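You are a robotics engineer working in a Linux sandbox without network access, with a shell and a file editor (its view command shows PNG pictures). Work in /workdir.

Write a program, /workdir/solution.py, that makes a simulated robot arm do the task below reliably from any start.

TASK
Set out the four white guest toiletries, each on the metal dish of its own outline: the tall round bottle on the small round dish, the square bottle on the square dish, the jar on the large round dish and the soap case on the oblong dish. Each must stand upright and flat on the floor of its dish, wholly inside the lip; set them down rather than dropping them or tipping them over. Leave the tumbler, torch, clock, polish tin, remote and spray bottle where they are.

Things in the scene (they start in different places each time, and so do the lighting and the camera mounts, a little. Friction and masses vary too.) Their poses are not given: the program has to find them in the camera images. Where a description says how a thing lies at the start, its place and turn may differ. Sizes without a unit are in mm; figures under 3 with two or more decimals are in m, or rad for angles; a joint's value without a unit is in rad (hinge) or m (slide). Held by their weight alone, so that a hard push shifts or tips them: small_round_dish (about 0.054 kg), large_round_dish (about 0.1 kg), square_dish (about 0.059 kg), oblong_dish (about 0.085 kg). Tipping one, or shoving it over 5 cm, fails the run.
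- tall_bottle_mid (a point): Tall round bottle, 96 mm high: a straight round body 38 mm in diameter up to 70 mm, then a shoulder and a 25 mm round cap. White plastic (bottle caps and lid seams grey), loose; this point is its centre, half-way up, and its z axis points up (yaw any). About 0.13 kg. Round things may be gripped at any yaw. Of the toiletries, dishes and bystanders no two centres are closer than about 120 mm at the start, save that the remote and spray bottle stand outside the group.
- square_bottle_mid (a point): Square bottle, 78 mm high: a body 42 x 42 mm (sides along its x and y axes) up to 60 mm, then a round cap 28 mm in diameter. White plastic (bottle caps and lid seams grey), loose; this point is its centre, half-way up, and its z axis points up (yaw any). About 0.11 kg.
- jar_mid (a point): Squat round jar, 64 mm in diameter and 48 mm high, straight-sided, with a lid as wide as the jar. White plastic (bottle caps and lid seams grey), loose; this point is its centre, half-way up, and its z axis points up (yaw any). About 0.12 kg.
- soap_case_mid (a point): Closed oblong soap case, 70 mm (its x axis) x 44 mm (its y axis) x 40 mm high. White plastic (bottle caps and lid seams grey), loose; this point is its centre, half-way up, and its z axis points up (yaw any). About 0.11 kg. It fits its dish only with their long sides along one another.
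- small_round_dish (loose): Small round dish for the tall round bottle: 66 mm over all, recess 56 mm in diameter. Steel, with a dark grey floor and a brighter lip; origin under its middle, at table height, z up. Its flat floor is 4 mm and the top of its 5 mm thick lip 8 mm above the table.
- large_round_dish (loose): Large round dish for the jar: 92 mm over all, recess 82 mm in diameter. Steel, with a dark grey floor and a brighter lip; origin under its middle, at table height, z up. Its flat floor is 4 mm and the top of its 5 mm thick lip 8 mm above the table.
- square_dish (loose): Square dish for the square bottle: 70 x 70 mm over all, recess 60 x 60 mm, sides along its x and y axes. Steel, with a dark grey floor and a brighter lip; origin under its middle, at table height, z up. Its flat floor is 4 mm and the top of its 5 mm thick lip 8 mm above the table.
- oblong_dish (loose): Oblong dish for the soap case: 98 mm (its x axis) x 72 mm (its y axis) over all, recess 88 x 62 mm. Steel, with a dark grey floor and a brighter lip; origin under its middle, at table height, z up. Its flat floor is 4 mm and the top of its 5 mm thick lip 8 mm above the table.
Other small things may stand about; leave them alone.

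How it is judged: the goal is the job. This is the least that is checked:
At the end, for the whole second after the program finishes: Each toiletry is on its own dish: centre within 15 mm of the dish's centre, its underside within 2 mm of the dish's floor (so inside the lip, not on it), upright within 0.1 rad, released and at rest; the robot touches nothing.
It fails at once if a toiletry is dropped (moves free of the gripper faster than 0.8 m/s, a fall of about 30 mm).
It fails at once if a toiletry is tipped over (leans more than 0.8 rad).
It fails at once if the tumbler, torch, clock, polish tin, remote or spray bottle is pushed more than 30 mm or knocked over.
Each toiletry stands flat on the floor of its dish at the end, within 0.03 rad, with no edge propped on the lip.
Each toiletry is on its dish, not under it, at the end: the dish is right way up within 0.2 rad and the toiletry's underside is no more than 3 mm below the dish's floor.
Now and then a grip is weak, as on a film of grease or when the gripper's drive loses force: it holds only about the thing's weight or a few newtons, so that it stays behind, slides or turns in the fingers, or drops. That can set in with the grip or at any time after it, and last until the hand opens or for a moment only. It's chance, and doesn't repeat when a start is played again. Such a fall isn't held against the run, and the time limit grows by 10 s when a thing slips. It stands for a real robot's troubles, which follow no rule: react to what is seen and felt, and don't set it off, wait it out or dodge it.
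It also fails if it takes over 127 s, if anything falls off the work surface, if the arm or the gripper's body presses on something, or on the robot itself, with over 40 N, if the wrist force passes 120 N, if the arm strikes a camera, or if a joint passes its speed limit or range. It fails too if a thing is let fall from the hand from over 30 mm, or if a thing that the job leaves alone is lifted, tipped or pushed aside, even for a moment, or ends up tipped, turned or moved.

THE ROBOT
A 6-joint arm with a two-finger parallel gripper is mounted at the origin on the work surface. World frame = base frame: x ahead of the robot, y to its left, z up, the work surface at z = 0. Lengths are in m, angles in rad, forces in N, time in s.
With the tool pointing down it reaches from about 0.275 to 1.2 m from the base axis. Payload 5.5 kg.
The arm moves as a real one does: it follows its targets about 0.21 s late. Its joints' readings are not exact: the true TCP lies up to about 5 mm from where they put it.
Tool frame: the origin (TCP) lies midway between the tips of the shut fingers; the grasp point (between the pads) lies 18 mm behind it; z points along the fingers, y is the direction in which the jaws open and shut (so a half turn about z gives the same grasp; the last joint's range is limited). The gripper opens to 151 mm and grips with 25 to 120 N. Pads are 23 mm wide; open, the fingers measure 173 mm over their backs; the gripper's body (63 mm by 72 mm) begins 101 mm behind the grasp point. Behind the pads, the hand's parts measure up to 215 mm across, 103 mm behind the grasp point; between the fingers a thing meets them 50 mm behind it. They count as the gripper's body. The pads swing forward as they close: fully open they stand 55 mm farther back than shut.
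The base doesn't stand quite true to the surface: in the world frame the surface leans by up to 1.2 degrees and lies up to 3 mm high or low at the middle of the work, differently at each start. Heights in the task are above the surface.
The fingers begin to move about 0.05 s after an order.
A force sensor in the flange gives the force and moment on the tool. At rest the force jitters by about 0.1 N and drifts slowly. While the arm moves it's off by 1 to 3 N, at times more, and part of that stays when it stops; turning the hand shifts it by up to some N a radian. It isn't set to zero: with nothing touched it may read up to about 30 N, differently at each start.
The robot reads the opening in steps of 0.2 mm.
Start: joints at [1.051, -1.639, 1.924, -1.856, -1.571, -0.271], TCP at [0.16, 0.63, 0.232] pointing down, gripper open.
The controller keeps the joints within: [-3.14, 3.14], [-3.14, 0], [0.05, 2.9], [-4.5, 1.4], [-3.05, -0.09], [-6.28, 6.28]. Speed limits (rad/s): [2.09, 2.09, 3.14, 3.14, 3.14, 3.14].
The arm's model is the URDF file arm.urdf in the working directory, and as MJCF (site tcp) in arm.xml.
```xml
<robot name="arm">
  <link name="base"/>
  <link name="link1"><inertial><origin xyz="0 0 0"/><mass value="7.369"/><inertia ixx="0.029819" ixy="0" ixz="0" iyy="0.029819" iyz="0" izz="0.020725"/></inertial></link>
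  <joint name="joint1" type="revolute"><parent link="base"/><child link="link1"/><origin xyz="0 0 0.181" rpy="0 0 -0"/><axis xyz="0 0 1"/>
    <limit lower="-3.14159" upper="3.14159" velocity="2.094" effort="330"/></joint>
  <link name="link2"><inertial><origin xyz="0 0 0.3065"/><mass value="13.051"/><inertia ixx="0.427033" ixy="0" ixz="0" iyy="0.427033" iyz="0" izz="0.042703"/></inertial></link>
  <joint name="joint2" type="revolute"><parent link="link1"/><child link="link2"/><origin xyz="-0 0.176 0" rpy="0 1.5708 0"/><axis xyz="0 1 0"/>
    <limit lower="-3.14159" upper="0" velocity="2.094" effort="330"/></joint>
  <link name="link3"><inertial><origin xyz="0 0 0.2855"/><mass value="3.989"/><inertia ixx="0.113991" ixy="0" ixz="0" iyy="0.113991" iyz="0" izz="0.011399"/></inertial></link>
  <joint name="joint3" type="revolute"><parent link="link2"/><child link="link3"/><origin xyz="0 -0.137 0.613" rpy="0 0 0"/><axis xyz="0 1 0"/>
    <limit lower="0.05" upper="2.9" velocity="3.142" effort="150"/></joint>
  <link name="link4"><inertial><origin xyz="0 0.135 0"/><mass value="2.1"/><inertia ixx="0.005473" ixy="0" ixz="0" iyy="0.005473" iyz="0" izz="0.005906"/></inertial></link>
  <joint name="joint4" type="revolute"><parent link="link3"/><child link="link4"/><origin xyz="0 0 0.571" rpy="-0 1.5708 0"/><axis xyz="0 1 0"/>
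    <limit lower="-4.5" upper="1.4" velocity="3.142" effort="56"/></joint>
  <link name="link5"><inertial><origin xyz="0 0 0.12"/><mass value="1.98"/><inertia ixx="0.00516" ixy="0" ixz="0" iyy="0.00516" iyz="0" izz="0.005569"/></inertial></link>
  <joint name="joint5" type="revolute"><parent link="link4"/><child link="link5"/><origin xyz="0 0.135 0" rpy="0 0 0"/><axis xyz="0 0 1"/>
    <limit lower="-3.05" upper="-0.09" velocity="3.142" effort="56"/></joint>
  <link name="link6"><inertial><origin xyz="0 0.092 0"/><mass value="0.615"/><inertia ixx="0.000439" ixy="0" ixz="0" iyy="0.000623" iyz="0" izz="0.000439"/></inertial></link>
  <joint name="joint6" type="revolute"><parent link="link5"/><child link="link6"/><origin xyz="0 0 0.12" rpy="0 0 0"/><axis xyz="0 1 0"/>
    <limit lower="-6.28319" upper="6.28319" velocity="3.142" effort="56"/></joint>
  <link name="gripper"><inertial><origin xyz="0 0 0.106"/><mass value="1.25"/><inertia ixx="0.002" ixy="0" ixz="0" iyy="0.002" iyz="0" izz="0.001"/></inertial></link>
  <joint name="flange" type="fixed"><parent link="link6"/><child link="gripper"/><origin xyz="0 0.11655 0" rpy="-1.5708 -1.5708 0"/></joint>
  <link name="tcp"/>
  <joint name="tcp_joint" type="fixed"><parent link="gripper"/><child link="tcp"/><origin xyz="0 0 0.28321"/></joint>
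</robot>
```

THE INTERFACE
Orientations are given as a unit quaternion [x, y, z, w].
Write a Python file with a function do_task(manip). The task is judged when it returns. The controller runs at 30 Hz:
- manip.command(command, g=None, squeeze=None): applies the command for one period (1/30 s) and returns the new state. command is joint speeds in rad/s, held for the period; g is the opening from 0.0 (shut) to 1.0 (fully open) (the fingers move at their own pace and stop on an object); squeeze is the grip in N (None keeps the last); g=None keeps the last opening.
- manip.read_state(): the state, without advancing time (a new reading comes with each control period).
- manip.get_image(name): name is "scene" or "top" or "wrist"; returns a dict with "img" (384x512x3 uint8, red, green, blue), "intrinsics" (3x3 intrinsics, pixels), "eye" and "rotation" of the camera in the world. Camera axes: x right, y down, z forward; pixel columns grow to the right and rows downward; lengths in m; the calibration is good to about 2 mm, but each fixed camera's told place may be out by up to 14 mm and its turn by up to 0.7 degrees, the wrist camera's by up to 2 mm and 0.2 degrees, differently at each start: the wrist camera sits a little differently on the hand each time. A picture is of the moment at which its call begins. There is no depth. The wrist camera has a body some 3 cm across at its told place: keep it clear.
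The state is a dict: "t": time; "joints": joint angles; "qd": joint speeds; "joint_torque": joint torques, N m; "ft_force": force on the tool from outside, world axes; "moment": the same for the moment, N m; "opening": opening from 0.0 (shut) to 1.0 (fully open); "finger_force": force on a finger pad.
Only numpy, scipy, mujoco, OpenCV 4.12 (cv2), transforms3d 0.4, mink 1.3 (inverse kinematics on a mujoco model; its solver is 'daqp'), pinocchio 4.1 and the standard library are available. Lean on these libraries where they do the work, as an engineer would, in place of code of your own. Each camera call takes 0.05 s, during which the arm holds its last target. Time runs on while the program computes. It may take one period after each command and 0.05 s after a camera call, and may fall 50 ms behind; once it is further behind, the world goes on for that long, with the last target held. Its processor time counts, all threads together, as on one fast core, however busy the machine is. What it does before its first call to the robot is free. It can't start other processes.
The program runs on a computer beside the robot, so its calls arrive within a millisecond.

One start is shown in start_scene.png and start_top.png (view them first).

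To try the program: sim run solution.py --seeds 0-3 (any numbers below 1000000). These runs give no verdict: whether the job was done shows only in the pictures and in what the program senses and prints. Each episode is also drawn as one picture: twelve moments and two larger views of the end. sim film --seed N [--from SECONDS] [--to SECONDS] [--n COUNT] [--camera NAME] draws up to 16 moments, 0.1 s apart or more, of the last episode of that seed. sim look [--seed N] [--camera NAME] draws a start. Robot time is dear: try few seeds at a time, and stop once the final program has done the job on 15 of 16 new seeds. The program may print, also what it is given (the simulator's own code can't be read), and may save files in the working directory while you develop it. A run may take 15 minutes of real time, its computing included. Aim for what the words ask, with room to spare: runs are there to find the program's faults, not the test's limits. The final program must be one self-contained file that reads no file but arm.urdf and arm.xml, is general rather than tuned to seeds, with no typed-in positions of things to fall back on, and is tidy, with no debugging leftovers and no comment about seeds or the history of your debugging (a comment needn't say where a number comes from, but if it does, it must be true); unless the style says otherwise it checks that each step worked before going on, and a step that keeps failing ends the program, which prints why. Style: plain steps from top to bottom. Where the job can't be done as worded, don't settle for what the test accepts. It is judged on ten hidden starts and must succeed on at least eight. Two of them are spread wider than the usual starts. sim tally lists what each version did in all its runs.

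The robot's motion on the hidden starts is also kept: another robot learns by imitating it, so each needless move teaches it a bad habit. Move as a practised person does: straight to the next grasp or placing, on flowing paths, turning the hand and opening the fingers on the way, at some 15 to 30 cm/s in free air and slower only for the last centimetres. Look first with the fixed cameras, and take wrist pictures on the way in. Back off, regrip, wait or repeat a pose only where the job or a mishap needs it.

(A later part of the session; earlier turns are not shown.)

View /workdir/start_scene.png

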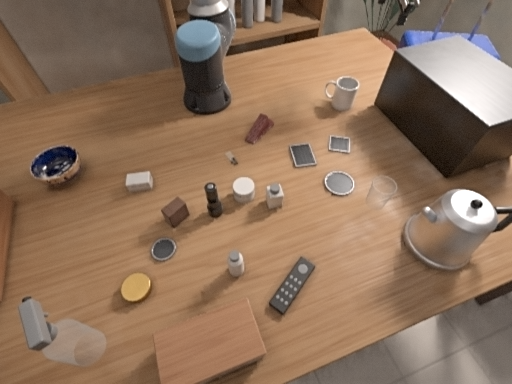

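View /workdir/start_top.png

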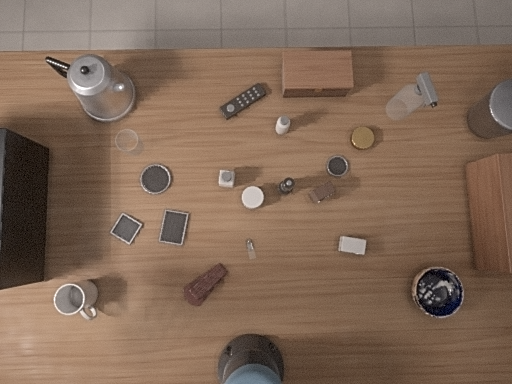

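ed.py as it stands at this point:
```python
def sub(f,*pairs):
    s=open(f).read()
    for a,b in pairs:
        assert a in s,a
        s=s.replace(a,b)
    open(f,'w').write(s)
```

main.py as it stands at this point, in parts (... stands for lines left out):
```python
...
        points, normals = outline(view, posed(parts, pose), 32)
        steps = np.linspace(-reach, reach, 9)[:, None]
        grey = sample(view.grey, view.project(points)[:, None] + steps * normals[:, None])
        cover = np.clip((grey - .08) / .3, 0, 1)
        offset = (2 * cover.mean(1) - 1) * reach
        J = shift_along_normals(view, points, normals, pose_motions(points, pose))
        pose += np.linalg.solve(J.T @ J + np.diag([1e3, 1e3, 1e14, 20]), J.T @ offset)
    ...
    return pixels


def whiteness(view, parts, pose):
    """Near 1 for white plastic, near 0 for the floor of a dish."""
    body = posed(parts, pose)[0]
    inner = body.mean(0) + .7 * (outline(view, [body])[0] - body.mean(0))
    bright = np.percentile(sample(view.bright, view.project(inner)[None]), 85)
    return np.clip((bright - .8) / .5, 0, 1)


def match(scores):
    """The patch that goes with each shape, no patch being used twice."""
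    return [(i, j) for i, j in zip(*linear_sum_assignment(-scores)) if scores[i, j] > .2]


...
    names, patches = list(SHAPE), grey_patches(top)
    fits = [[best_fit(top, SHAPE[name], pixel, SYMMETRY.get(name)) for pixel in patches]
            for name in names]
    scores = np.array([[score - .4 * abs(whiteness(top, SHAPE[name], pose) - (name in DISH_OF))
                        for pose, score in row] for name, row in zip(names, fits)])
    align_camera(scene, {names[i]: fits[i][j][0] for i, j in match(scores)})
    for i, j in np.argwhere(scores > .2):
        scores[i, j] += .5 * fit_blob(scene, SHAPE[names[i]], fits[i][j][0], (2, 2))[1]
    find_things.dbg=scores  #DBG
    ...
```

```bash
cd /workdir; python - <<'E'
from ed import sub
sub('main.py',('''        cover = np.clip((grey - .08) / .3, 0, 1)
''','''        grey -= np.clip(np.percentile(grey[:, -1], 30), 0, .35)
        cover = np.clip(grey / np.maximum(grey.max(1, keepdims=True), .4) * 1.7 - .35, 0, 1)
'''),
('''score - .4 * abs(whiteness(top, SHAPE[name], pose) - (name in DISH_OF))
''','''score + .4 * colour_match(top, name, pose)
'''),
('''def whiteness(view, parts, pose):
    """Near 1 for white plastic, near 0 for the floor of a dish."""
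    body = posed(parts, pose)[0]''','''def colour_match(view, name, pose):
    """From 0 to 1, how white a toiletry would be at a pose, or how dark a dish's floor."""
    body = posed(SHAPE[name], pose)[0]'''),
('''    return np.clip((bright - .8) / .5, 0, 1)
''','''    white = np.clip((bright - .8) / .5, 0, 1)
    return white if name in DISH_OF else 1 - white
'''),('scores[i, j] > .2]','scores[i, j] > .5]'),('scores > .2)','scores > .5)'))
E
ls data/s[0-9]*.pkl >> starts.txt; sed -i 's/ims\[:18\]/ims[:24]/; s/ims\[18:\]/ims[24:]/' t8.py
python t8.py > a.txt; grep -c margin a.txt; grep margin a.txt | awk '{print $(NF-2),$0}' | sort -n | head -6; grep margin a.txt | sort -k3 -n | head -5; grep -v '#DBG' main.py > solution.py; cat solution.py | head -420
```

```bash
cd /workdir; tail -n +421 solution.py; awk 'length>100' solution.py
```

View /workdir/pics/f.png

```text
48
0.40 104 min 1.46 tall bottle margin 0.40 crowd 0.9
0.41 101 min 1.75 square bottle margin 0.41 crowd 2.0
0.46 128 min 1.72 square bottle margin 0.46 crowd 0.5
0.51 129 min 1.82 jar margin 0.51 crowd 4.4
0.54 109 min 1.36 tall bottle margin 0.54 crowd 3.4
0.54 114 min 1.80 tall bottle margin 0.54 crowd 1.5
109 min 1.36 tall bottle margin 0.54 crowd 3.4
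104 min 1.46 tall bottle margin 0.40 crowd 0.9
105 min 1.50 square dish margin 0.67 crowd 0.4
144 min 1.51 square bottle margin 0.77 crowd 0.2
102 min 1.58 tall bottle margin 0.59 crowd 0.1
"""Set four toiletries on their dishes.

A pose is [x, y, z, yaw]: of the middle of a thing's underside, or of the TCP with the
hand pointing down. Lengths are in m and angles in rad.
"""
import collections
import functools
import itertools

import cv2
import mujoco
import numpy as np
from scipy import ndimage
from scipy.optimize import least_squares, linear_sum_assignment
from scipy.spatial.distance import cdist
from scipy.spatial.transform import Rotation

cv2.setNumThreads(1)


class Mishap(Exception):
    """A step went wrong and may be tried again."""


class Failure(Exception):
    """The job cannot go on; the message says why."""


# ---------------------------------------------------------------- shapes

def cylinder(diameter, bottom, top):
    radius = diameter / 2 - .0003  # the round things have facets, so look a little smaller
    return np.array([[radius * np.cos(a), radius * np.sin(a), z]
                     for a in np.arange(36) * np.pi / 18 for z in (bottom, top)])


def box(length, width, bottom, top):
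    return np.array(list(itertools.product((-length / 2, length / 2),
                                           (-width / 2, width / 2), (bottom, top))))


def rounded_box(length, width, height, edge=.0016):
    return np.vstack([box(length - 2 * edge, width - 2 * edge, 0, height),
                      box(length, width - 2 * edge, edge, height - edge),
                      box(length - 2 * edge, width, edge, height - edge)])


# Each shape is a list of convex parts.
SHAPE = {
    "tall bottle": [np.vstack([cylinder(.038, 0, .070), cylinder(.025, .070, .078)]),
                    cylinder(.025, .070, .096)],
    "square bottle": [rounded_box(.042, .042, .060), cylinder(.028, .060, .078)],
    "jar": [cylinder(.064, 0, .048)],
    "soap case": [rounded_box(.070, .044, .040)],
    "small round dish": [cylinder(.065, .004, .008)],  # looks 1 mm under its nominal size
    "square dish": [box(.070, .070, .004, .008)],
    "large round dish": [cylinder(.092, .004, .008)],
    "oblong dish": [box(.098, .072, .004, .008)],
}
DISH_OF = {"tall bottle": "small round dish", "square bottle": "square dish",
           "jar": "large round dish", "soap case": "oblong dish"}
# The least turn after which a thing looks the same; round things are not listed.
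SYMMETRY = {"square bottle": np.pi / 2, "square dish": np.pi / 2,
            "soap case": np.pi, "oblong dish": np.pi}


def wrap(angle, period=2 * np.pi):
    return (angle + period / 2) % period - period / 2


def about_z(yaw):
    c, s = np.cos(yaw), np.sin(yaw)
    return np.array([[c, -s, 0], [s, c, 0], [0, 0, 1]])


def posed(parts, pose):
    return [part @ about_z(pose[3]).T + pose[:3] for part in parts]


# ---------------------------------------------------------------- pictures

class View:
    """A picture with its camera. The wood is warm in colour; plastic and steel are grey."""

    def __init__(self, shot):
        self.K = np.array(shot["intrinsics"], float)
        self.eye = np.array(shot["eye"], float)
        self.R = Rotation.from_quat(shot["rotation"]).as_matrix()
        self.rgb = shot["img"].astype(np.float32)
        self.screens = []
        self.size = self.rgb.shape[1::-1]
        small = cv2.resize(shot["img"], None, fx=.25, fy=.25, interpolation=cv2.INTER_AREA)
        self.wood = cv2.resize(self.bare_wood(small.astype(np.float32)), None, fx=4, fy=4)
        self.grey = 1 - self.warmth(self.rgb) / np.maximum(self.warmth(self.wood), .08)
        self.bright = self.rgb[..., 1] / np.maximum(self.wood[..., 1], 40)
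        self.light = np.log(self.rgb[..., 1] + 10)

    @staticmethod
    def warmth(rgb):
        return (rgb[..., 0] - rgb[..., 2]) / (rgb[..., 0] + rgb[..., 2] + 10)

    def bare_wood(self, rgb):
        """The picture as it would be with nothing on the table."""
        warmth, red = self.warmth(rgb), rgb[..., 0]
        is_wood = (warmth > .4 * np.percentile(warmth, 60)) & (red > .4 * np.median(red))
        weight = is_wood.astype(np.float32) + 1e-3
        filling = cv2.blur(rgb * weight[..., None], (31, 31)) / cv2.blur(weight, (31, 31))[..., None]
        filled = np.where(is_wood[..., None], rgb, filling).astype(np.uint8)
        return cv2.medianBlur(filled, 21).astype(np.float32)

    def project(self, points):
        p = (points - self.eye) @ self.R @ self.K.T
        return p[..., :2] / np.maximum(p[..., 2:], .01)

    def on_plane(self, pixel, z):
        ray = self.R @ np.linalg.solve(self.K, [*pixel, 1])
        return self.eye + ray * (z - self.eye[2]) / ray[2]


def sample(image, pixels):
    pixels = pixels.astype(np.float32)
    return cv2.remap(image, pixels[..., 0], pixels[..., 1], cv2.INTER_LINEAR,
                     borderMode=cv2.BORDER_REPLICATE)


def hull(view, part):
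    """The corners of a convex part's outline, their pixels and its sides' outward normals."""
    pixels = view.project(part)
    order = cv2.convexHull(pixels.astype(np.float32), returnPoints=False)[:, 0]
    order = np.append(order, order[0])
    sides = np.diff(pixels[order], axis=0)
    lengths = np.hypot(*sides.T) + 1e-9
    return part[order], pixels[order[:-1]], sides[:, ::-1] * [1, -1] / lengths[:, None], lengths


def outside(pixels, outline_hull, margin):
    _, corners, normals, _ = outline_hull
    return (pixels @ normals.T - (corners * normals).sum(1)).max(1) > margin


def outline(view, parts, count=48):
    """Points in space along a shape's outline, and the outline's normals in the picture."""
    hulls = [hull(view, part) for part in parts]
    points, normals = [], []
    for this in hulls:
        corners, _, side_normals, lengths = this
        ends = np.cumsum(lengths)
        along = (np.arange(count) + .5) / count * ends[-1]
        side = np.searchsorted(ends, along)
        back = ((ends[side] - along) / lengths[side])[:, None]
        p = corners[side] * back + corners[side + 1] * (1 - back)
        keep = np.ones(count, bool)
        for other in hulls:
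            if other is not this:
                keep &= outside(view.project(p), other, 0)
        points.append(p[keep])
        normals.append(side_normals[side[keep]])
    return np.vstack(points), np.vstack(normals)


def shift_along_normals(view, points, normals, motions):
    """How many pixels the outline moves outward for a unit of each motion of its points."""
    pixels = view.project(points)
    return np.stack([((view.project(points + 1e-4 * m) - pixels) * normals).sum(1) / 1e-4
                     for m in motions], 1)


def pose_motions(points, pose):
    return [*np.eye(3), (points - pose[:3])[:, [1, 0, 2]] * [-1, 1, 0]]


def fit_blob(view, parts, pose, reaches=(6, 4, 3, 2, 2)):
    """Slide and turn a shape onto the grey patch it overlaps. Returns the pose and a score."""
    pose = np.array(pose, float)
    for reach in reaches:
        points, normals = outline(view, posed(parts, pose), 32)
        steps = np.linspace(-reach, reach, 9)[:, None]
        grey = sample(view.grey, view.project(points)[:, None] + steps * normals[:, None])
        grey -= np.clip(np.percentile(grey[:, -1], 30), 0, .35)
        cover = np.clip(grey / np.maximum(grey.max(1, keepdims=True), .4) * 1.7 - .35, 0, 1)
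        offset = (2 * cover.mean(1) - 1) * reach
        J = shift_along_normals(view, points, normals, pose_motions(points, pose))
        pose += np.linalg.solve(J.T @ J + np.diag([1e3, 1e3, 1e14, 20]), J.T @ offset)
    return pose, np.mean(cover[:, 1] - cover[:, -2])


def best_fit(view, parts, pixel, symmetry):
    """The best fit of a shape that stands on the table with its middle at about a pixel."""
    x, y, _ = view.on_plane(pixel, parts[0][:, 2].mean())
    yaws = np.arange(0, symmetry, np.pi / 4) if symmetry else [0]
    return max((fit_blob(view, parts, [x, y, 0, yaw]) for yaw in yaws), key=lambda fit: fit[1])


def grey_patches(view):
    """The middle pixels of the grey patches of about a toiletry's or dish's size within reach."""
    depth = cv2.distanceTransform((cv2.blur(view.grey, (3, 3)) > .35).astype(np.uint8), cv2.DIST_L2, 5)
    depth = cv2.GaussianBlur(depth, (0, 0), 1.5)
    peaks = (depth == cv2.dilate(depth, np.ones((11, 11)))) & (depth > 2.2) & (depth < 20)
    pixels = []
    for pixel in cv2.connectedComponentsWithStats(peaks.astype(np.uint8))[3][1:]:
        x, y, _ = view.on_plane(pixel, 0)
        if x > 0 and .275 < np.hypot(x, y) < .95 and all(np.hypot(*(pixel - p)) > 9 for p in pixels):
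            pixels.append(pixel)
    return pixels


def colour_match(view, name, pose):
    """From 0 to 1, how white a toiletry would be at a pose, or how dark a dish's floor."""
    body = posed(SHAPE[name], pose)[0]
    inner = body.mean(0) + .7 * (outline(view, [body])[0] - body.mean(0))
    bright = np.percentile(sample(view.bright, view.project(inner)[None]), 85)
    white = np.clip((bright - .8) / .5, 0, 1)
    return white if name in DISH_OF else 1 - white


def match(scores):
    """The patch that goes with each shape, no patch being used twice."""
    return [(i, j) for i, j in zip(*linear_sum_assignment(-scores)) if scores[i, j] > .5]


def align_camera(view, poses):
    """Correct a fixed camera's told pose so that it sees the things at the given poses."""
    points, pixels = [], []
    for name, pose in poses.items():
        seen, score = fit_blob(view, SHAPE[name], pose, (9, 9, 6, 6, 4, 3, 2, 2))
        if score > .5:
            middle = SHAPE[name][0].mean(0)
            points.append(pose[:3] + middle)
            pixels.append(view.project(seen[:3] + middle))
    eye, R = view.eye, view.R

    def misfit(change):
        view.eye, view.R = eye + change[:3], R @ Rotation.from_rotvec(change[3:]).as_matrix()
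        return np.append(view.project(np.array(points)) - pixels, change / .03)

    if points:
        misfit(least_squares(misfit, np.zeros(6), loss="soft_l1", x_scale=.01).x)


def find_things(top, scene):
    """Match the shapes to the top picture's grey patches, with the scene picture as a check."""
    names, patches = list(SHAPE), grey_patches(top)
    fits = [[best_fit(top, SHAPE[name], pixel, SYMMETRY.get(name)) for pixel in patches]
            for name in names]
    scores = np.array([[score + .4 * colour_match(top, name, pose)
                        for pose, score in row] for name, row in zip(names, fits)])
    align_camera(scene, {names[i]: fits[i][j][0] for i, j in match(scores)})
    for i, j in np.argwhere(scores > .5):
        scores[i, j] += .5 * fit_blob(scene, SHAPE[names[i]], fits[i][j][0], (2, 2))[1]
    return {names[i]: fits[i][j][0] for i, j in match(scores)}


# ---------------------------------------------------------------- obstacles

CELL = .005


def not_table(view):
    """Which pixels show something other than wood in light or shade."""
    rgb = cv2.GaussianBlur(view.rgb, (0, 0), 1)
    tint = np.log((rgb + 5) / (view.wood + 5)) @ np.float32([.55, -1, .45])
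    mask = ((cv2.GaussianBlur(view.grey, (0, 0), 1) > .11) | (np.abs(tint) > .014)
            | (rgb[..., 0] < .5 * view.wood[..., 0]))
    mask = cv2.morphologyEx(mask.astype(np.uint8), cv2.MORPH_CLOSE, np.ones((5, 5)))
    _, gaps, stats, _ = cv2.connectedComponentsWithStats(1 - mask, connectivity=4)
    mask[stats[gaps, cv2.CC_STAT_AREA] < 600] = 1
    return mask


def find_obstacles(top, scene, poses):
    """Columns [x, y, height] that may hold something, carved out with both fixed pictures."""
    top_mask, scene_mask = not_table(top), not_table(scene)
    for name, pose in poses.items():
        corners = np.int32(np.round(hull(top, np.vstack(posed(SHAPE[name], pose)))[1]))
        cv2.fillConvexPoly(top_mask, corners, 0)
        cv2.polylines(top_mask, [corners], True, 0, 4)
    top_mask = cv2.morphologyEx(top_mask, cv2.MORPH_OPEN, np.ones((3, 3)))
    _, blobs, stats, _ = cv2.connectedComponentsWithStats(top_mask)
    large = top_mask * (stats[blobs, cv2.CC_STAT_AREA] > 1000)
    x, y = np.meshgrid(np.arange(-.1, 1.05, CELL), np.arange(-.85, .85, CELL))
    heights, footing = np.zeros(x.shape), np.ones(x.shape, bool)
    for z in np.arange(.01, .245, .01):
        # Carving overstates heights, so small things are taken to be no taller than the torch.
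        for view, mask in ((top, top_mask if z < .155 else large), (scene, scene_mask)):
            corner = [x[0, 0], y[0, 0], z] - view.eye
            to_pixels = view.K @ view.R.T @ np.column_stack([[CELL, 0, 0], [0, CELL, 0], corner])
            footing &= cv2.warpPerspective(mask, to_pixels, x.shape[::-1], borderValue=1,
                                           flags=cv2.WARP_INVERSE_MAP | cv2.INTER_NEAREST) > 0
        heights[footing] = z
        if z < .015:
            footprint = ndimage.binary_dilation(footing, iterations=2)
        footing = ndimage.binary_dilation(footing) & footprint
    return np.stack([x, y, heights], -1)[heights > 0]


def columns(name, pose):
    """A toiletry as obstacle columns."""
    body = SHAPE[name][0]
    x, y = np.meshgrid(*[np.arange(-half, half + 1e-4, CELL) for half in body.max(0)[:2]])
    inside = np.hypot(x, y) <= np.hypot(*body[:, :2].T).max()
    points = np.stack([x, y, np.full(x.shape, HEIGHT[name])], -1)[inside]
    return points @ about_z(pose[3]).T + [pose[0], pose[1], .005]


# ---------------------------------------------------------------- hand

FULL_OPENING = .151
HEIGHT = {name: parts[-1][:, 2].max() for name, parts in SHAPE.items()}
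GRIP_HEIGHT = {"tall bottle": .040, "square bottle": .024, "jar": .010, "soap case": .012}
JAW_ROOM = .026
SQUEEZE = 35
DISH_FLOOR, LIP = .004, .005


def pad_lift(opening):
    """How far the pads have swung back from the TCP at an opening."""
    return .0793 - np.sqrt(.0793 ** 2 - (opening / 2) ** 2)


def hand_boxes(opening):
    """Boxes round the hand's parts: middle x, half x, half y and height above the TCP."""
    half, lift = opening / 2, pad_lift(opening)
    return [(0, .012, half + .011, lift), (0, .020, half + .022, lift + .030),
            (0, .022, half + .033, lift + .050), (0, .036, .045, .110), (.06, .060, .025, .200)]


def gaps(obstacles, x, y, yaw, hand_box):
    """The level distance from one box of the hand to each obstacle column."""
    middle, half_x, half_y, _ = hand_box
    local = (obstacles[:, :2] - [x, y]) @ about_z(yaw)[:2, :2] - [middle, 0]
    return np.hypot(*np.maximum(np.abs(local) - [half_x, half_y], 0).T)


def near(obstacles, place, radius):
    return obstacles[np.hypot(*(obstacles[:, :2] - place[:2]).T) < radius]


def crowding(obstacles, pose, opening):
    """A cost that grows steeply as the hand at a pose comes close to obstacles."""
    cost = 0
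    for hand_box in hand_boxes(opening):
        high = obstacles[obstacles[:, 2] > pose[2] + hand_box[3] - .01]
        closeness = np.maximum(1 - gaps(high, pose[0], pose[1], pose[3], hand_box) / .032, 0)
        cost += np.sum(closeness ** 4) ** .5
    return cost


# ---------------------------------------------------------------- motion

PERIOD = 1 / 30
LEAD = .11  # s by which targets run ahead, so that the lagging arm does not cut corners
SPEED, TURN_SPEED, ACCELERATION = .28, 1.5, .8


class Arm:
    """Drives the TCP through poses with the hand pointing down."""

    def __init__(self, manip):
        self.model = mujoco.MjModel.from_xml_path("arm.xml")
        self.data = mujoco.MjData(self.model)
        self.manip = manip
        self.state = manip.read_state()
        self.joints = np.array(self.state["joints"])
        self.target = self.pose()
        self.stride = np.zeros(4)
        self.jaws = FULL_OPENING
        self.forces = collections.deque(maxlen=11)

    def forward(self, joints):
        self.data.qpos[:] = joints
        mujoco.mj_kinematics(self.model, self.data)
        mujoco.mj_comPos(self.model, self.data)
        return self.data.site_xpos[0].copy(), self.data.site_xmat[0].reshape(3, 3).copy()

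    def pose(self):
        """Where the joint readings put the TCP. The yaw is not wrapped."""
        joints = self.state["joints"]
        position, R = self.forward(joints)
        rough = joints[0] - joints[5]
        return np.append(position, rough + wrap(np.arctan2(R[1, 0], R[0, 0]) - rough))

    def opening(self):
        return self.state["opening"] * FULL_OPENING

    def step(self, target=None):
        """Spend one period moving to a target close by."""
        target = self.target if target is None else np.array(target)
        self.stride, self.target = target - self.target, target
        joints, J = self.joints.copy(), np.zeros((6, 6))
        wanted = about_z(self.target[3]) * [1, -1, -1]
        for _ in range(2):
            position, R = self.forward(joints)
            mujoco.mj_jacSite(self.model, self.data, J[:3], J[3:], 0)
            turn = Rotation.from_matrix(wanted @ R.T).as_rotvec()
            joints += np.linalg.solve(J, np.append(self.target[:3] - position, turn))
        speeds = (joints - self.joints) / PERIOD
        speeds /= max(1, np.max(np.abs(speeds) / [1.5, 1.5, 2.3, 2.3, 2.3, 2.5]))
        self.joints += speeds * PERIOD
        self.state = self.manip.command(speeds, self.jaws / FULL_OPENING, SQUEEZE)
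        self.forces.append(self.state["ft_force"][2])

    def push(self):
        """How much the upward force on the hand has just risen."""
        return self.forces[-1] - np.median(self.forces)

    def halt(self):
        """End a slow rise or descent at the height reached."""
        self.step([*self.target[:2], self.pose()[2], self.target[3]])
        self.stride = np.zeros(4)

    def brake(self):
        """Come to rest gently from any motion."""
        for _ in range(5):
            self.step(self.target + .5 * self.stride)

    def move_fingers(self, opening):
        """Move the fingers until they arrive or come to rest on something."""
        self.jaws, past = opening, []
        while len(past) < 5 or (np.ptp(past[-3:]) > .0005 and len(past) < 60):
            self.step()
```

```text
            past.append(self.opening())
            if abs(past[-1] - opening) < .004:
                break


def arch(start, end, obstacles, boxes, low):
    """A path straight up, over the obstacles and straight down, bending only above `low`."""
    u = (1 - np.cos(np.linspace(0, np.pi, 61))) / 2
    path = start + u[:, None] * (end - start)
    length = np.hypot(*(end - start)[:2])
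    # Bow outward where the straight line passes close to the robot's base.
    radius, bow = np.hypot(*path[:, :2].T), 4 * u * (1 - u)
    push = np.max((min(.38, radius[0], radius[-1]) - radius) / np.maximum(bow, .3))
    path[:, :2] *= (1 + max(push, 0) * bow / radius)[:, None]

    obstacles = obstacles[np.all((obstacles[:, :2] > path[:, :2].min(0) - .15)
                                 & (obstacles[:, :2] < path[:, :2].max(0) + .15), 1)]
    from_ends = length * np.minimum(u, 1 - u)
    needed = np.zeros(len(u))
    for i in range(2, len(u) - 2, 2):
        close = near(obstacles, path[i], .15)
        for hand_box in boxes:
            under = gaps(close, *path[i, [0, 1, 3]], hand_box) < min(.02, .004 + from_ends[i])
            needed[i] = max(needed[i], close[under, 2].max(initial=0) + .02 - hand_box[3])
    cruise = max(needed.max() + .01, .125 - min(b[3] for b in boxes), max(low) + .03, start[2])
    rise = np.sqrt(1 - (1 - np.minimum(from_ends / min(.11, length / 2 + 1e-9), 1)) ** 2)
    for half, foot in ((u < .5, max(start[2], low[0])), (u >= .5, max(end[2], low[1]))):
        knees = (needed - cruise * rise)[half] / np.maximum(1 - rise[half], 1e-6)
        knee = min(max(knees.max(), foot), cruise)
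        path[half, 2] = knee + (cruise - knee) * rise[half]
    return np.vstack([start, path, end])


def timed(path, end_speed=0):
    """A path's poses period by period, easing in and out and slowing for bends."""
    def lengths(poses):
        return np.linalg.norm(np.diff(poses, axis=0) * [1, 1, 1, SPEED / TURN_SPEED], axis=1)

    def resample(poses, marks, step):
        at = np.linspace(0, marks[-1], int(marks[-1] / step) + 3)
        return np.stack([np.interp(at, marks, column) for column in poses.T], 1)

    path = resample(path, np.append(0, np.cumsum(lengths(path))), .002)
    padded = np.pad(path, ((16, 16), (0, 0)), "reflect", reflect_type="odd")
    path = ndimage.gaussian_filter1d(padded, 4, axis=0)[16:-16]
    ds = lengths(path) + 1e-9
    bend = np.linalg.norm(np.diff(path[:, :3], 2, axis=0), axis=1) / ds[1:] ** 2
    speed = np.r_[0, np.minimum(SPEED, np.sqrt(1.5 * ACCELERATION / (bend + 1e-9))), end_speed]
    for i in range(len(ds)):
        speed[i + 1] = min(speed[i + 1], np.sqrt(speed[i] ** 2 + 2 * ACCELERATION * ds[i]))
    for i in reversed(range(len(ds))):
        speed[i] = min(speed[i], np.sqrt(speed[i + 1] ** 2 + ACCELERATION * ds[i]))
    times = np.append(0, np.cumsum(2 * ds / (speed[1:] + speed[:-1])))
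    poses = resample(path, times, PERIOD)
    rates = ndimage.gaussian_filter1d(np.gradient(poses, PERIOD, axis=0), 1.5, axis=0)
    rates[:3] *= [[0], [.5], [.8]]
    rates[-3:] *= [[.8], [.5], [0]]
    return poses + LEAD * rates


# ---------------------------------------------------------------- wrist camera

GOOD_FIT = .65


def hand_parts(opening):
    """The parts of the hand that hide things from the wrist camera, about the TCP."""
    half, lift = opening / 2, pad_lift(opening)
    pad = box(.026, .013, lift, lift + .045) + [0, half + .006, 0]
    links = np.vstack([box(.036, .032, lift + .047, lift + .065) + [0, half + .019, 0],
                       box(.044, .042, .120, .135) + [0, .031, 0]])
    return [pad, links, pad * [1, -1, 1], links * [1, -1, 1], box(.04, .09, .13, .15)]


def in_sight(view, points, margin=4):
    """Which points are inside the picture and clear of the outlines that screen it."""
    pixels = view.project(points)
    seen = np.all((pixels > margin) & (pixels < np.array(view.size) - margin), 1)
    for screen in view.screens:
        seen &= outside(pixels, screen, margin)
    return seen


def edges(view, name, R, origin, count):
    """A thing's outline with its normals, and for a toiletry the rim of its top as well."""
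    points, normals = outline(view, [part @ R.T + origin for part in SHAPE[name]], count)
    if name in DISH_OF:
        top = SHAPE[name][-1]
        rim, rim_normals = outline(view, [top[top[:, 2] > HEIGHT[name] - .001] @ R.T + origin],
                                   count // 2)
        apart = cdist(view.project(rim), view.project(points)).min(1) > 5
        points, normals = np.vstack([points, rim[apart]]), np.vstack([normals, rim_normals[apart]])
    return points, normals


def edge_strength(view, name, inner, outer):
    """Whether the picture turns from grey to wood between two pixels. A toiletry's shaded
    sides take on the wood's colour, so there a step in brightness counts too."""
    strength = np.clip((sample(view.grey, inner) - sample(view.grey, outer)) / .4, 0, 1)
    if name in DISH_OF:
        step = sample(view.light, inner) - sample(view.light, outer)
        strength += np.clip(np.maximum(step, -.7 * step) / .4, 0, .8)
    return strength


def find_edges(view, name, pixels, normals, reach):
    """How far out along each normal the clearest edge close by is, and its strength."""
    steps = np.arange(-reach, reach + .1, .5)
    normals = normals[:, None]
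    lines = pixels[:, None] + steps[:, None] * normals
    # Asking for the step to last keeps seams and wood grain from passing as edges.
    strength = np.minimum(*(edge_strength(view, name, lines - 1.5 * normals, lines + out * normals)
                            for out in (1.5, 3.5)))
    sharpness = np.linalg.norm(sample(view.rgb, lines - normals / 2)
                               - sample(view.rgb, lines + normals / 2), axis=2)
    weight = (strength ** 2 * sharpness * np.exp(-(steps / (reach + 1)) ** 2)) ** 4 + 1e-12
    best = weight.argmax(1)
    weight *= np.abs(steps - steps[best, None]) <= 1
    return weight @ steps / weight.sum(1), strength[np.arange(len(best)), best]


def overlap(view, name, pixels, normals):
    """A rough score for each row of pixels as the place of a thing's edges."""
    inner, outer = pixels - 3 * normals, pixels + 3 * normals
    return np.mean(edge_strength(view, name, inner, outer)
                   + np.clip(sample(view.grey, inner), 0, .5), -1)


def fit_edges(view, name, place, guess, doubt):
    """Adjust the values for which place(values) lays a thing's edges on the picture's.

    Returns the values and the share of the edges in sight that were found."""
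    values, stiffness = np.array(guess, float), np.array(doubt) ** -2.
    for reach in (6, 4, 3, 2.5, 2.5):
        R, origin = place(values)
        points, normals = edges(view, name, R, origin, 72)
        offset, strength = find_edges(view, name, view.project(points), normals, reach)
        seen = in_sight(view, points)
        nudged = [place(values + 1e-4 * unit) for unit in np.eye(len(values))]
        motions = [((points - origin) @ R @ R2.T + origin2 - points) / 1e-4 for R2, origin2 in nudged]
        J = shift_along_normals(view, points, normals, motions)
        weight = .2 * seen * np.minimum(strength, 1) ** 2 / (1 + (3 * offset / reach) ** 2)
        values = values + np.linalg.solve(J.T * weight @ J + np.diag(stiffness),
                                          J.T * weight @ offset + stiffness * (guess - values))
    found = np.mean(seen & (strength > .3) & (np.abs(offset) < 1.5)) / max(seen.mean(), .35)
    return values, found


def locate(view, name, guess, search, height_doubt, turns=(0,), least=GOOD_FIT):
    """The pose of a standing thing within `search` pixels of a guess, or None."""
    shifts = np.array(list(itertools.product(range(-search, search + 1, 3), repeat=2)))
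    starts = []
    for yaw in guess[3] + np.array(turns if name in SYMMETRY else [0]):
        points, normals = edges(view, name, about_z(yaw), guess[:3], 32)
        seen = in_sight(view, points)
        if seen.mean() < .25:
            return None
        scores = overlap(view, name, view.project(points[seen]) + shifts[:, None], normals[seen])
        pixel = view.project(guess[:3]) + shifts[scores.argmax()]
        starts.append((scores.max(), *view.on_plane(pixel, guess[2]), yaw))
    pose, found = fit_edges(view, name, lambda pose: (about_z(pose[3]), pose[:3]), max(starts)[1:],
                            [.05, .05, height_doubt, .3 if name in SYMMETRY else 1e-4])
    return pose if found > least else None


class WristCamera:
    """Takes wrist pictures, and tells beforehand how much of a thing one would show."""

    def __init__(self, arm):
        self.arm = arm
        self.first, self.first_hand = View(arm.manip.get_image("wrist")), arm.pose()

    def screened(self, view, hand, load):
        parts = posed(hand_parts(self.arm.opening()) + list(load), hand)
        view.screens = [hull(view, part) for part in parts]
        return view

    def take(self, load=()):
        hand = self.arm.pose()
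        return self.screened(View(self.arm.manip.get_image("wrist")), hand, load)

    def share_in_sight(self, name, pose, load=()):
        view, hand = self.screened(self.first, self.first_hand, load), self.arm.pose()
        about_hand = [(part - hand[:3]) @ about_z(hand[3]) for part in posed(SHAPE[name], pose)]
        return in_sight(view, outline(view, posed(about_hand, self.first_hand))[0]).mean()


class Grip:
    """A toiletry in the hand. `seat` is the x, y and z of its underside about the TCP and
    its lean between the pads; `turn` is the hand's yaw less the toiletry's."""

    def __init__(self, name, turn, dish_yaw):
        self.name, self.turn, self.dish_yaw = name, turn, dish_yaw
        self.width = width(name, turn)
        self.seat = np.array([0, 0, -GRIP_HEIGHT[name], 0])
        self.closed = self.lifted = False

    def place(self, seat, hand):
        lean = Rotation.from_rotvec([0, seat[3], 0]).as_matrix()
        yawed = about_z(hand[3])
        return yawed @ lean @ about_z(-self.turn), hand[:3] + yawed @ seat[:3]

    def parts(self, seat, hand=np.zeros(4)):
        R, origin = self.place(seat, hand)
        return [part @ R.T + origin for part in SHAPE[self.name]]

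    def hang(self):
        return -self.parts(self.seat)[0][:, 2].min()

    def slid(self):
        return self.hang() - GRIP_HEIGHT[self.name]

    def update(self, view, hand):
        """See whether the toiletry has slid or turned."""
        def fit(seat):
            return fit_edges(view, self.name, lambda s: self.place(s, hand), seat,
                             [.003, .002, .004, .06])

        def score(seat):
            points, normals = edges(view, self.name, *self.place(seat, hand), 32)
            return overlap(view, self.name, view.project(points)[None], normals)[0]

        seat, found = fit(self.seat)
        if found < GOOD_FIT:
            below_pads = GRIP_HEIGHT[self.name] + .018 + np.arange(0, .05, .005)
            seats = [np.array([-d * np.sin(lean), self.seat[1], .018 - d * np.cos(lean), lean])
                     for d in below_pads for lean in np.linspace(-.45, .45, 7)]
            seat, found = fit(max(seats, key=score))
            found -= .1
        if found > GOOD_FIT:
            # The sideways figure is the camera's own error, which it also makes at the dish.
            self.seat[1] = np.clip(seat[1], -.003, .003)
            if np.any(np.abs(seat - self.seat) > [.003, 1, .004, .12]):
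                self.seat[[0, 2, 3]] = seat[[0, 2, 3]]


# ---------------------------------------------------------------- the table

class Table:
    """What is known of the things. Obstacles and `mapped` poses are as the top camera has
    them; `measured` poses come from the wrist camera and are the ones the hand goes to."""

    def __init__(self, manip):
        top, scene = View(manip.get_image("top")), View(manip.get_image("scene"))
        self.mapped = find_things(top, scene)
        missing = [name for name in SHAPE if name not in self.mapped]
        if missing:
            raise Failure("the fixed cameras do not show the " + ", ".join(missing))
        self.clutter = find_obstacles(top, scene, self.mapped)
        self.measured = {}
        self.errors = {}

    def map_error(self, place):
        """The top camera's error and the table's height at a place, as a plane through those met."""
        def terms(p):
            return np.array([1, 2 * (p[0] - .5), 2 * p[1]])
        A = np.reshape([terms(p) for p, _ in self.errors.values()], (-1, 3))
        errors = np.reshape([error for _, error in self.errors.values()], (-1, 4))
        return np.array([terms(place) @ np.linalg.solve(A.T @ A + np.diag(ridge), A.T @ error)
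                         for error, ridge in zip(errors.T, ([.05, .5, .5], [.05, .5, .5], [1, .7, .7]))] + [0])

    def pose(self, name):
        return self.measured.get(name, self.mapped[name] + self.map_error(self.mapped[name]))

    def learn_error(self, name):
        self.errors.setdefault(name, (self.mapped[name], self.measured[name] - self.mapped[name]))

    def put(self, name, pose):
        """Note where a toiletry has come to stand."""
        self.measured[name], self.mapped[name] = pose, pose - self.map_error(pose)

    def is_vacant(self, pose, name):
        """Whether no toiletry other than the named one is known to stand at a pose."""
        return all(np.hypot(*(self.pose(other) - pose)[:2]) > .035
                   for other in DISH_OF if other != name)

    def obstacles(self, *but):
        return np.vstack([self.clutter] + [columns(name, self.mapped[name])
                                           for name in DISH_OF if name not in but])

    def route(self, start, end, obstacles, boxes, low):
        """An arch between two poses of the hand, planned on the top camera's map."""
        first, last = self.map_error(start), self.map_error(end)
        path = arch(start - first, end - last, obstacles, boxes, low)
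        gone = np.hypot(*(path - path[0])[:, :2].T)[:, None]
        return path + first + gone / (gone[-1] + 1e-9) * (last - first)


def width(name, turn):
    """A toiletry's width between the jaws, the hand being turned by so much from its x axis."""
    return np.ptp(SHAPE[name][0] @ about_z(turn)[:, 1])


def choose_grip(name, pose, dish_pose, obstacles, hand_yaw):
    """The cost and the hand's yaws at the toiletry and at its dish: clear, with little turning."""
    def options(place):
        step = np.pi / 2 if name in SYMMETRY else np.pi / 12
        nearest = hand_yaw + (wrap(place[3] - hand_yaw, step) if name in SYMMETRY else 0)
        close = near(obstacles, place, .16)
        found = []
        for yaw in nearest + np.arange(0, 2 * np.pi - .01, step):
            cost = crowding(close, [*place[:2], GRIP_HEIGHT[name], yaw],
                            width(name, yaw - place[3]) + JAW_ROOM)
            found += [(y, cost, width(name, yaw - place[3]))
                      for y in (yaw, yaw - 2 * np.pi) if abs(y) < 4.3]
        return np.array(found).T

    yaw_a, cost_a, width_a = options(pose)[:, :, None]
    yaw_b, cost_b, width_b = options(dish_pose)[:, None, :]
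    turning = sum(.15 * np.abs(turn) + .1 * turn ** 2 for turn in (yaw_a - hand_yaw, yaw_b - yaw_a))
    cost = (cost_a + cost_b + turning
            + 40 * width_a + 1e3 * (np.abs(width_a - width_b) > .005))
    i, j = np.unravel_index(cost.argmin(), cost.shape)
    return cost[i, j], yaw_a[i, 0], yaw_b[0, j]


def choose_order(table, hand):
    """The order with the least empty travel in which the toiletries leave each other room."""
    @functools.cache
    def grip_cost(name, done):
        others = [columns(other, table.mapped[DISH_OF[other] if other in done else other])
                  for other in DISH_OF if other != name]
        return choose_grip(name, table.mapped[name], table.mapped[DISH_OF[name]],
                           np.vstack([table.clutter] + others), 0)[0]

    def cost(order):
        stops = [hand] + [table.mapped[DISH_OF[name]] for name in order]
        return sum(grip_cost(name, frozenset(order[:i]))
                   + 2 * np.hypot(*(table.mapped[name] - stops[i])[:2])
                   for i, name in enumerate(order))

    return min(itertools.permutations(DISH_OF), key=cost)


# ---------------------------------------------------------------- steps

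ATTEMPTS = 5
FIRST_LOOK = .26  # distance from the goal within which wrist pictures are taken
HOVER = .010  # the last part of the way down is gone by feel
TOUCH_SPEED = .018
FIRM = .6 * SQUEEZE  # N on a pad, below which a grip counts as weak
BUMP = 15  # N


def follow(arm, path, aim=None, end_speed=0):
    """Follow a path, easing over to where aim() now puts its end.

    Yields the distance to the end after each period."""
    bend, bend_rate = np.zeros(4), np.zeros(4)
    for pose in timed(path, end_speed)[1:]:
        if aim:
            bend_rate += PERIOD * (120 * (aim() - path[-1] - bend) - 19 * bend_rate)
            bend += PERIOD * bend_rate
        arm.step(pose + bend)
        yield np.linalg.norm((arm.pose() - path[-1] - bend)[:3])


def move(arm, path):
    for _ in follow(arm, path):
        pass
    arm.brake()


def rise(arm, height):
    move(arm, np.array([arm.pose(), arm.pose() + [0, 0, height, 0]]))


def measure(table, view, name):
    """Update a thing's pose from a wrist picture. Returns whether it was seen."""
    if name in table.measured:
        pose = locate(view, name, table.pose(name), 21, .005)
    else:
        pose = locate(view, name, table.pose(name), 45, .005, turns=(-.25, 0, .25))
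    if pose is not None:
        table.measured[name] = pose
    return pose is not None


def plan_grip(arm, table, name):
    pose = table.mapped[name]
    _, yaw, dish_yaw = choose_grip(name, pose, table.mapped[DISH_OF[name]],
                                   table.obstacles(name), arm.target[3])
    return Grip(name, yaw - pose[3], dish_yaw)


def reach(arm, camera, table, grip):
    """Bring the open fingers down round a toiletry, correcting the aim on the way in."""
    name, opening = grip.name, grip.width + JAW_ROOM

    def aim():
        return table.pose(name) + [0, 0, GRIP_HEIGHT[name], grip.turn]

    if name in table.measured and np.all(np.abs(aim() - arm.target) < [.012, .012, 1, .3]):
        arm.move_fingers(opening)
        path = np.array([arm.target, aim()])
    else:
        boxes = hand_boxes(opening) + hand_boxes(min(arm.opening(), .1))
        path = table.route(arm.target, aim(), table.obstacles(), boxes, (.06, HEIGHT[name] + .035))
    next_look, risen_clear = FIRST_LOOK, False
    for distance in follow(arm, path, aim):
        if arm.pose()[2] > path[1, 2] - .002:
            arm.jaws, risen_clear = opening, True
        if arm.push() > BUMP:
            rise(arm, .05)
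            raise Mishap("the fingers met something on the way down")
        if (risen_clear and .035 < distance < next_look
                and camera.share_in_sight(name, table.pose(name)) > (.95 if distance > .13 else .7)):
            next_look = distance * (.5 if measure(table, camera.take(), name) else .85)
        if name not in table.measured and distance < HEIGHT[name] - GRIP_HEIGHT[name] + .03:
            raise Mishap("the wrist camera does not show it where it should be")
    for _ in range(2):
        arm.step((arm.target + aim()) / 2)
    table.learn_error(name)


def grasp(arm, grip):
    """Close the fingers and check that they are pressing on a thing of the right width."""
    arm.move_fingers(0)
    grip.closed = True
    if abs(arm.opening() - grip.width) > .003 or arm.state["finger_force"] < FIRM:
        release(arm, grip)
        raise Mishap("the fingers did not get a firm grip")


def check_lift(arm, camera, grip, risen):
    """Feel the grip as the hand rises, and look once to see that the toiletry has come along."""
    if not grip.lifted and risen > .012:
        grip.lifted = True
        hand = arm.pose()
        grip.update(camera.take(), hand)
    if arm.state["finger_force"] < FIRM or grip.slid() > .008:
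        arm.halt()
        raise Mishap("the grip went weak as the hand rose")


def carry(arm, camera, table, grip, onto):
    """Carry the toiletry to just above a dish or its own old place, watching the grip.

    Returns the pose of the hand at which the toiletry should land."""
    start, held_width = arm.pose(), arm.opening()
    to_dish, lifting = onto != grip.name, not grip.lifted
    turn = grip.dish_yaw - table.mapped[onto][3] if to_dish else grip.turn

    def landing():
        pose = table.pose(onto) + [0, 0, to_dish * DISH_FLOOR + grip.hang(), turn]
        return pose - np.append(about_z(pose[3])[:, :2] @ grip.seat[:2], 0)

    def aim():
        return landing() + [0, 0, HOVER, 0]

    if np.hypot(*(aim() - start)[:2]) > .012 or lifting:
        half_x, half_y, _ = np.abs(grip.parts(grip.seat)[0]).max(0)
        boxes = hand_boxes(held_width) + [(0, half_x, half_y, -grip.hang())]
        path = table.route(arm.target, aim(), table.obstacles(grip.name), boxes,
                           (grip.hang() + .04, grip.hang() + .06))
    elif start[2] > aim()[2] + .005:
        path = np.array([arm.target, aim()])
    else:
        return landing()

    next_look = FIRST_LOOK
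    for distance in follow(arm, path, aim, TOUCH_SPEED):
        hand = arm.pose()
        if arm.opening() < held_width - .003:
            raise Mishap("it slipped out of the grip")
        if arm.push() > BUMP and distance > .005:
            rise(arm, .02)
            raise Mishap("it met something on the way down")
        if lifting and np.hypot(*(hand - start)[:2]) < .008 and arm.stride[2] > 0:
            check_lift(arm, camera, grip, hand[2] - start[2])
        elif .03 < distance < next_look:
            share = camera.share_in_sight(onto, table.pose(onto), grip.parts(grip.seat))
            if share > min(.9, 6 * distance):
                view = camera.take()
                grip.update(view, hand)
                camera.screened(view, hand, grip.parts(grip.seat))
                next_look = distance * (.5 if not to_dish or measure(table, view, onto) else .8)
    if onto not in table.measured:
        raise Mishap(f"the wrist camera does not show the {onto}")
    table.learn_error(onto)
    return landing()


def set_down(arm, landing):
    """Lower slowly until the force sensor feels the toiletry land.

    A weak grip gives way before that can be felt, so with one the hand goes less deep."""
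    height = arm.pose()[2]
    while height > landing[2] - (.012 if arm.state["finger_force"] > FIRM else .004):
        arm.step(arm.target + .3 * (landing - arm.target) * [1, 1, 0, 1]
                 - [0, 0, TOUCH_SPEED * PERIOD, 0])
        height = arm.pose()[2]
        if arm.push() > (2.5 if height < landing[2] + .005 else 5):
            break
    arm.halt()


def release(arm, grip):
    arm.move_fingers(grip.width + JAW_ROOM)
    grip.closed = False
    if arm.opening() < grip.width + .005:
        raise Failure("the fingers do not open")


def is_on_dish(table, view, name):
    """Whether a toiletry stands well inside its dish's lip."""
    dish = DISH_OF[name]
    if np.hypot(*(table.pose(name) - table.pose(dish))[:2]) > .02:
        return False
    parts = posed(SHAPE[name], table.pose(name))
    view.screens += [hull(view, part) for part in parts]
    seen = locate(view, dish, table.pose(dish), 12, .002)
    if seen is not None:
        table.measured[dish] = seen
    dish_pose = table.pose(dish)
    recess = SHAPE[dish][0].max(0)[:2] - LIP
    body = ((parts[0] - dish_pose[:3]) @ about_z(dish_pose[3]))[:, :2]
    spread = np.abs(body) if name in SYMMETRY else np.hypot(*body.T)[:, None]
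    return dish in table.measured and np.min(recess - spread) > .002


def check_on_dish(arm, camera, table, grip):
    """Check in a wrist picture that the released toiletry stands where it should."""
    view = camera.take()
    below = arm.pose() - [0, 0, grip.hang(), grip.turn]
    below[2] = table.pose(DISH_OF[grip.name])[2] + DISH_FLOOR
    pose = locate(view, grip.name, below, 18, .002, least=.55)
    table.put(grip.name, below if pose is None else pose)
    if pose is None:
        raise Mishap("it is not seen standing on its dish")
    if not is_on_dish(table, view, grip.name):
        raise Mishap("it is too close to the lip of its dish")


def empty_hand(arm, camera, table, grip):
    """Stop, set a toiletry still held down at the nearer end of its way, and let go.

    Returns where the toiletry was last."""
    name, dish = grip.name, DISH_OF[grip.name]
    for _ in range(ATTEMPTS):
        last = arm.pose()
        arm.brake()
        if not grip.closed:
            return table.pose(name)
        by_the_cap = arm.opening() > .018 and arm.state["finger_force"] > 0
        try:
            if arm.opening() > grip.width - .003 or by_the_cap:
                grip.lifted = True
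                grip.update(camera.take(), arm.pose())
                onto = min((place for place in (name, dish) if place in table.measured),
                           key=lambda place: np.hypot(*(table.pose(place) - arm.target)[:2]))
                set_down(arm, carry(arm, camera, table, grip, onto))
                last = arm.pose()
            release(arm, grip)
            return last - [0, 0, 0, grip.turn]
        except Mishap as mishap:
            print(f"{name}: {mishap}")
    raise Failure(f"the {name} cannot be set down")


def search(table, view, name, place):
    """Look for a standing toiletry round a place in a wrist picture. Returns its pose or None."""
    for dx, dy in itertools.product((0, -.055, .055), repeat=2):
        guess = np.array([place[0] + dx, place[1] + dy, table.map_error(place)[2], place[3]])
        pose = locate(view, name, guess, 39, .003, np.arange(8) * np.pi / 8, least=.72)
        if pose is not None and table.is_vacant(pose, name):
            return pose
    return None


def find_again(arm, camera, table, name, place):
    """Find a toiletry near where it was last, from here or else from higher up over the place.

    Returns whether it has ended up on its dish."""
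    for stand_off in (None, .02, .07):
        if stand_off:
            over = np.array([*place[:2], .19, arm.target[3]])
            over[:3] -= stand_off * about_z(over[3])[:, 0]
            move(arm, table.route(arm.target, over, table.obstacles(name),
                                  hand_boxes(arm.opening()), (HEIGHT[name] + .01, 0)))
        view = camera.take()
        pose = search(table, view, name, place)
        if pose is not None:
            table.put(name, pose)
            return is_on_dish(table, view, name)
    raise Failure(f"the {name} is not seen standing upright where it was last")


def set_out(arm, camera, table, name):
    """Put one toiletry on its dish."""
    for _ in range(ATTEMPTS):
        grip = plan_grip(arm, table, name)
        try:
            reach(arm, camera, table, grip)
            grasp(arm, grip)
            landing = carry(arm, camera, table, grip, DISH_OF[name])
            set_down(arm, landing)
            release(arm, grip)
            check_on_dish(arm, camera, table, grip)
            return
        except Mishap as mishap:
            print(f"{name}: {mishap}")
            last_place = empty_hand(arm, camera, table, grip)
            if find_again(arm, camera, table, name, last_place):
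                return
    raise Failure(f"the {name} is not on its dish after {ATTEMPTS} attempts")


def do_task(manip):
    arm = Arm(manip)
    try:
        table = Table(manip)
        camera = WristCamera(arm)
        for name in choose_order(table, arm.target):
            set_out(arm, camera, table, name)
        rise(arm, .09)
        print("All four toiletries are on their dishes.")
    except Failure as failure:
        print(f"Stopped: {failure}.")
        filling = cv2.blur(rgb * weight[..., None], (31, 31)) / cv2.blur(weight, (31, 31))[..., None]
    depth = cv2.distanceTransform((cv2.blur(view.grey, (3, 3)) > .35).astype(np.uint8), cv2.DIST_L2, 5)
        if x > 0 and .275 < np.hypot(x, y) < .95 and all(np.hypot(*(pixel - p)) > 9 for p in pixels):
        motions = [((points - origin) @ R @ R2.T + origin2 - points) / 1e-4 for R2, origin2 in nudged]
        """The top camera's error and the table's height at a place, as a plane through those met."""
                         for error, ridge in zip(errors.T, ([.05, .5, .5], [.05, .5, .5], [1, .7, .7]))] + [0])
                and camera.share_in_sight(name, table.pose(name)) > (.95 if distance > .13 else .7)):
```

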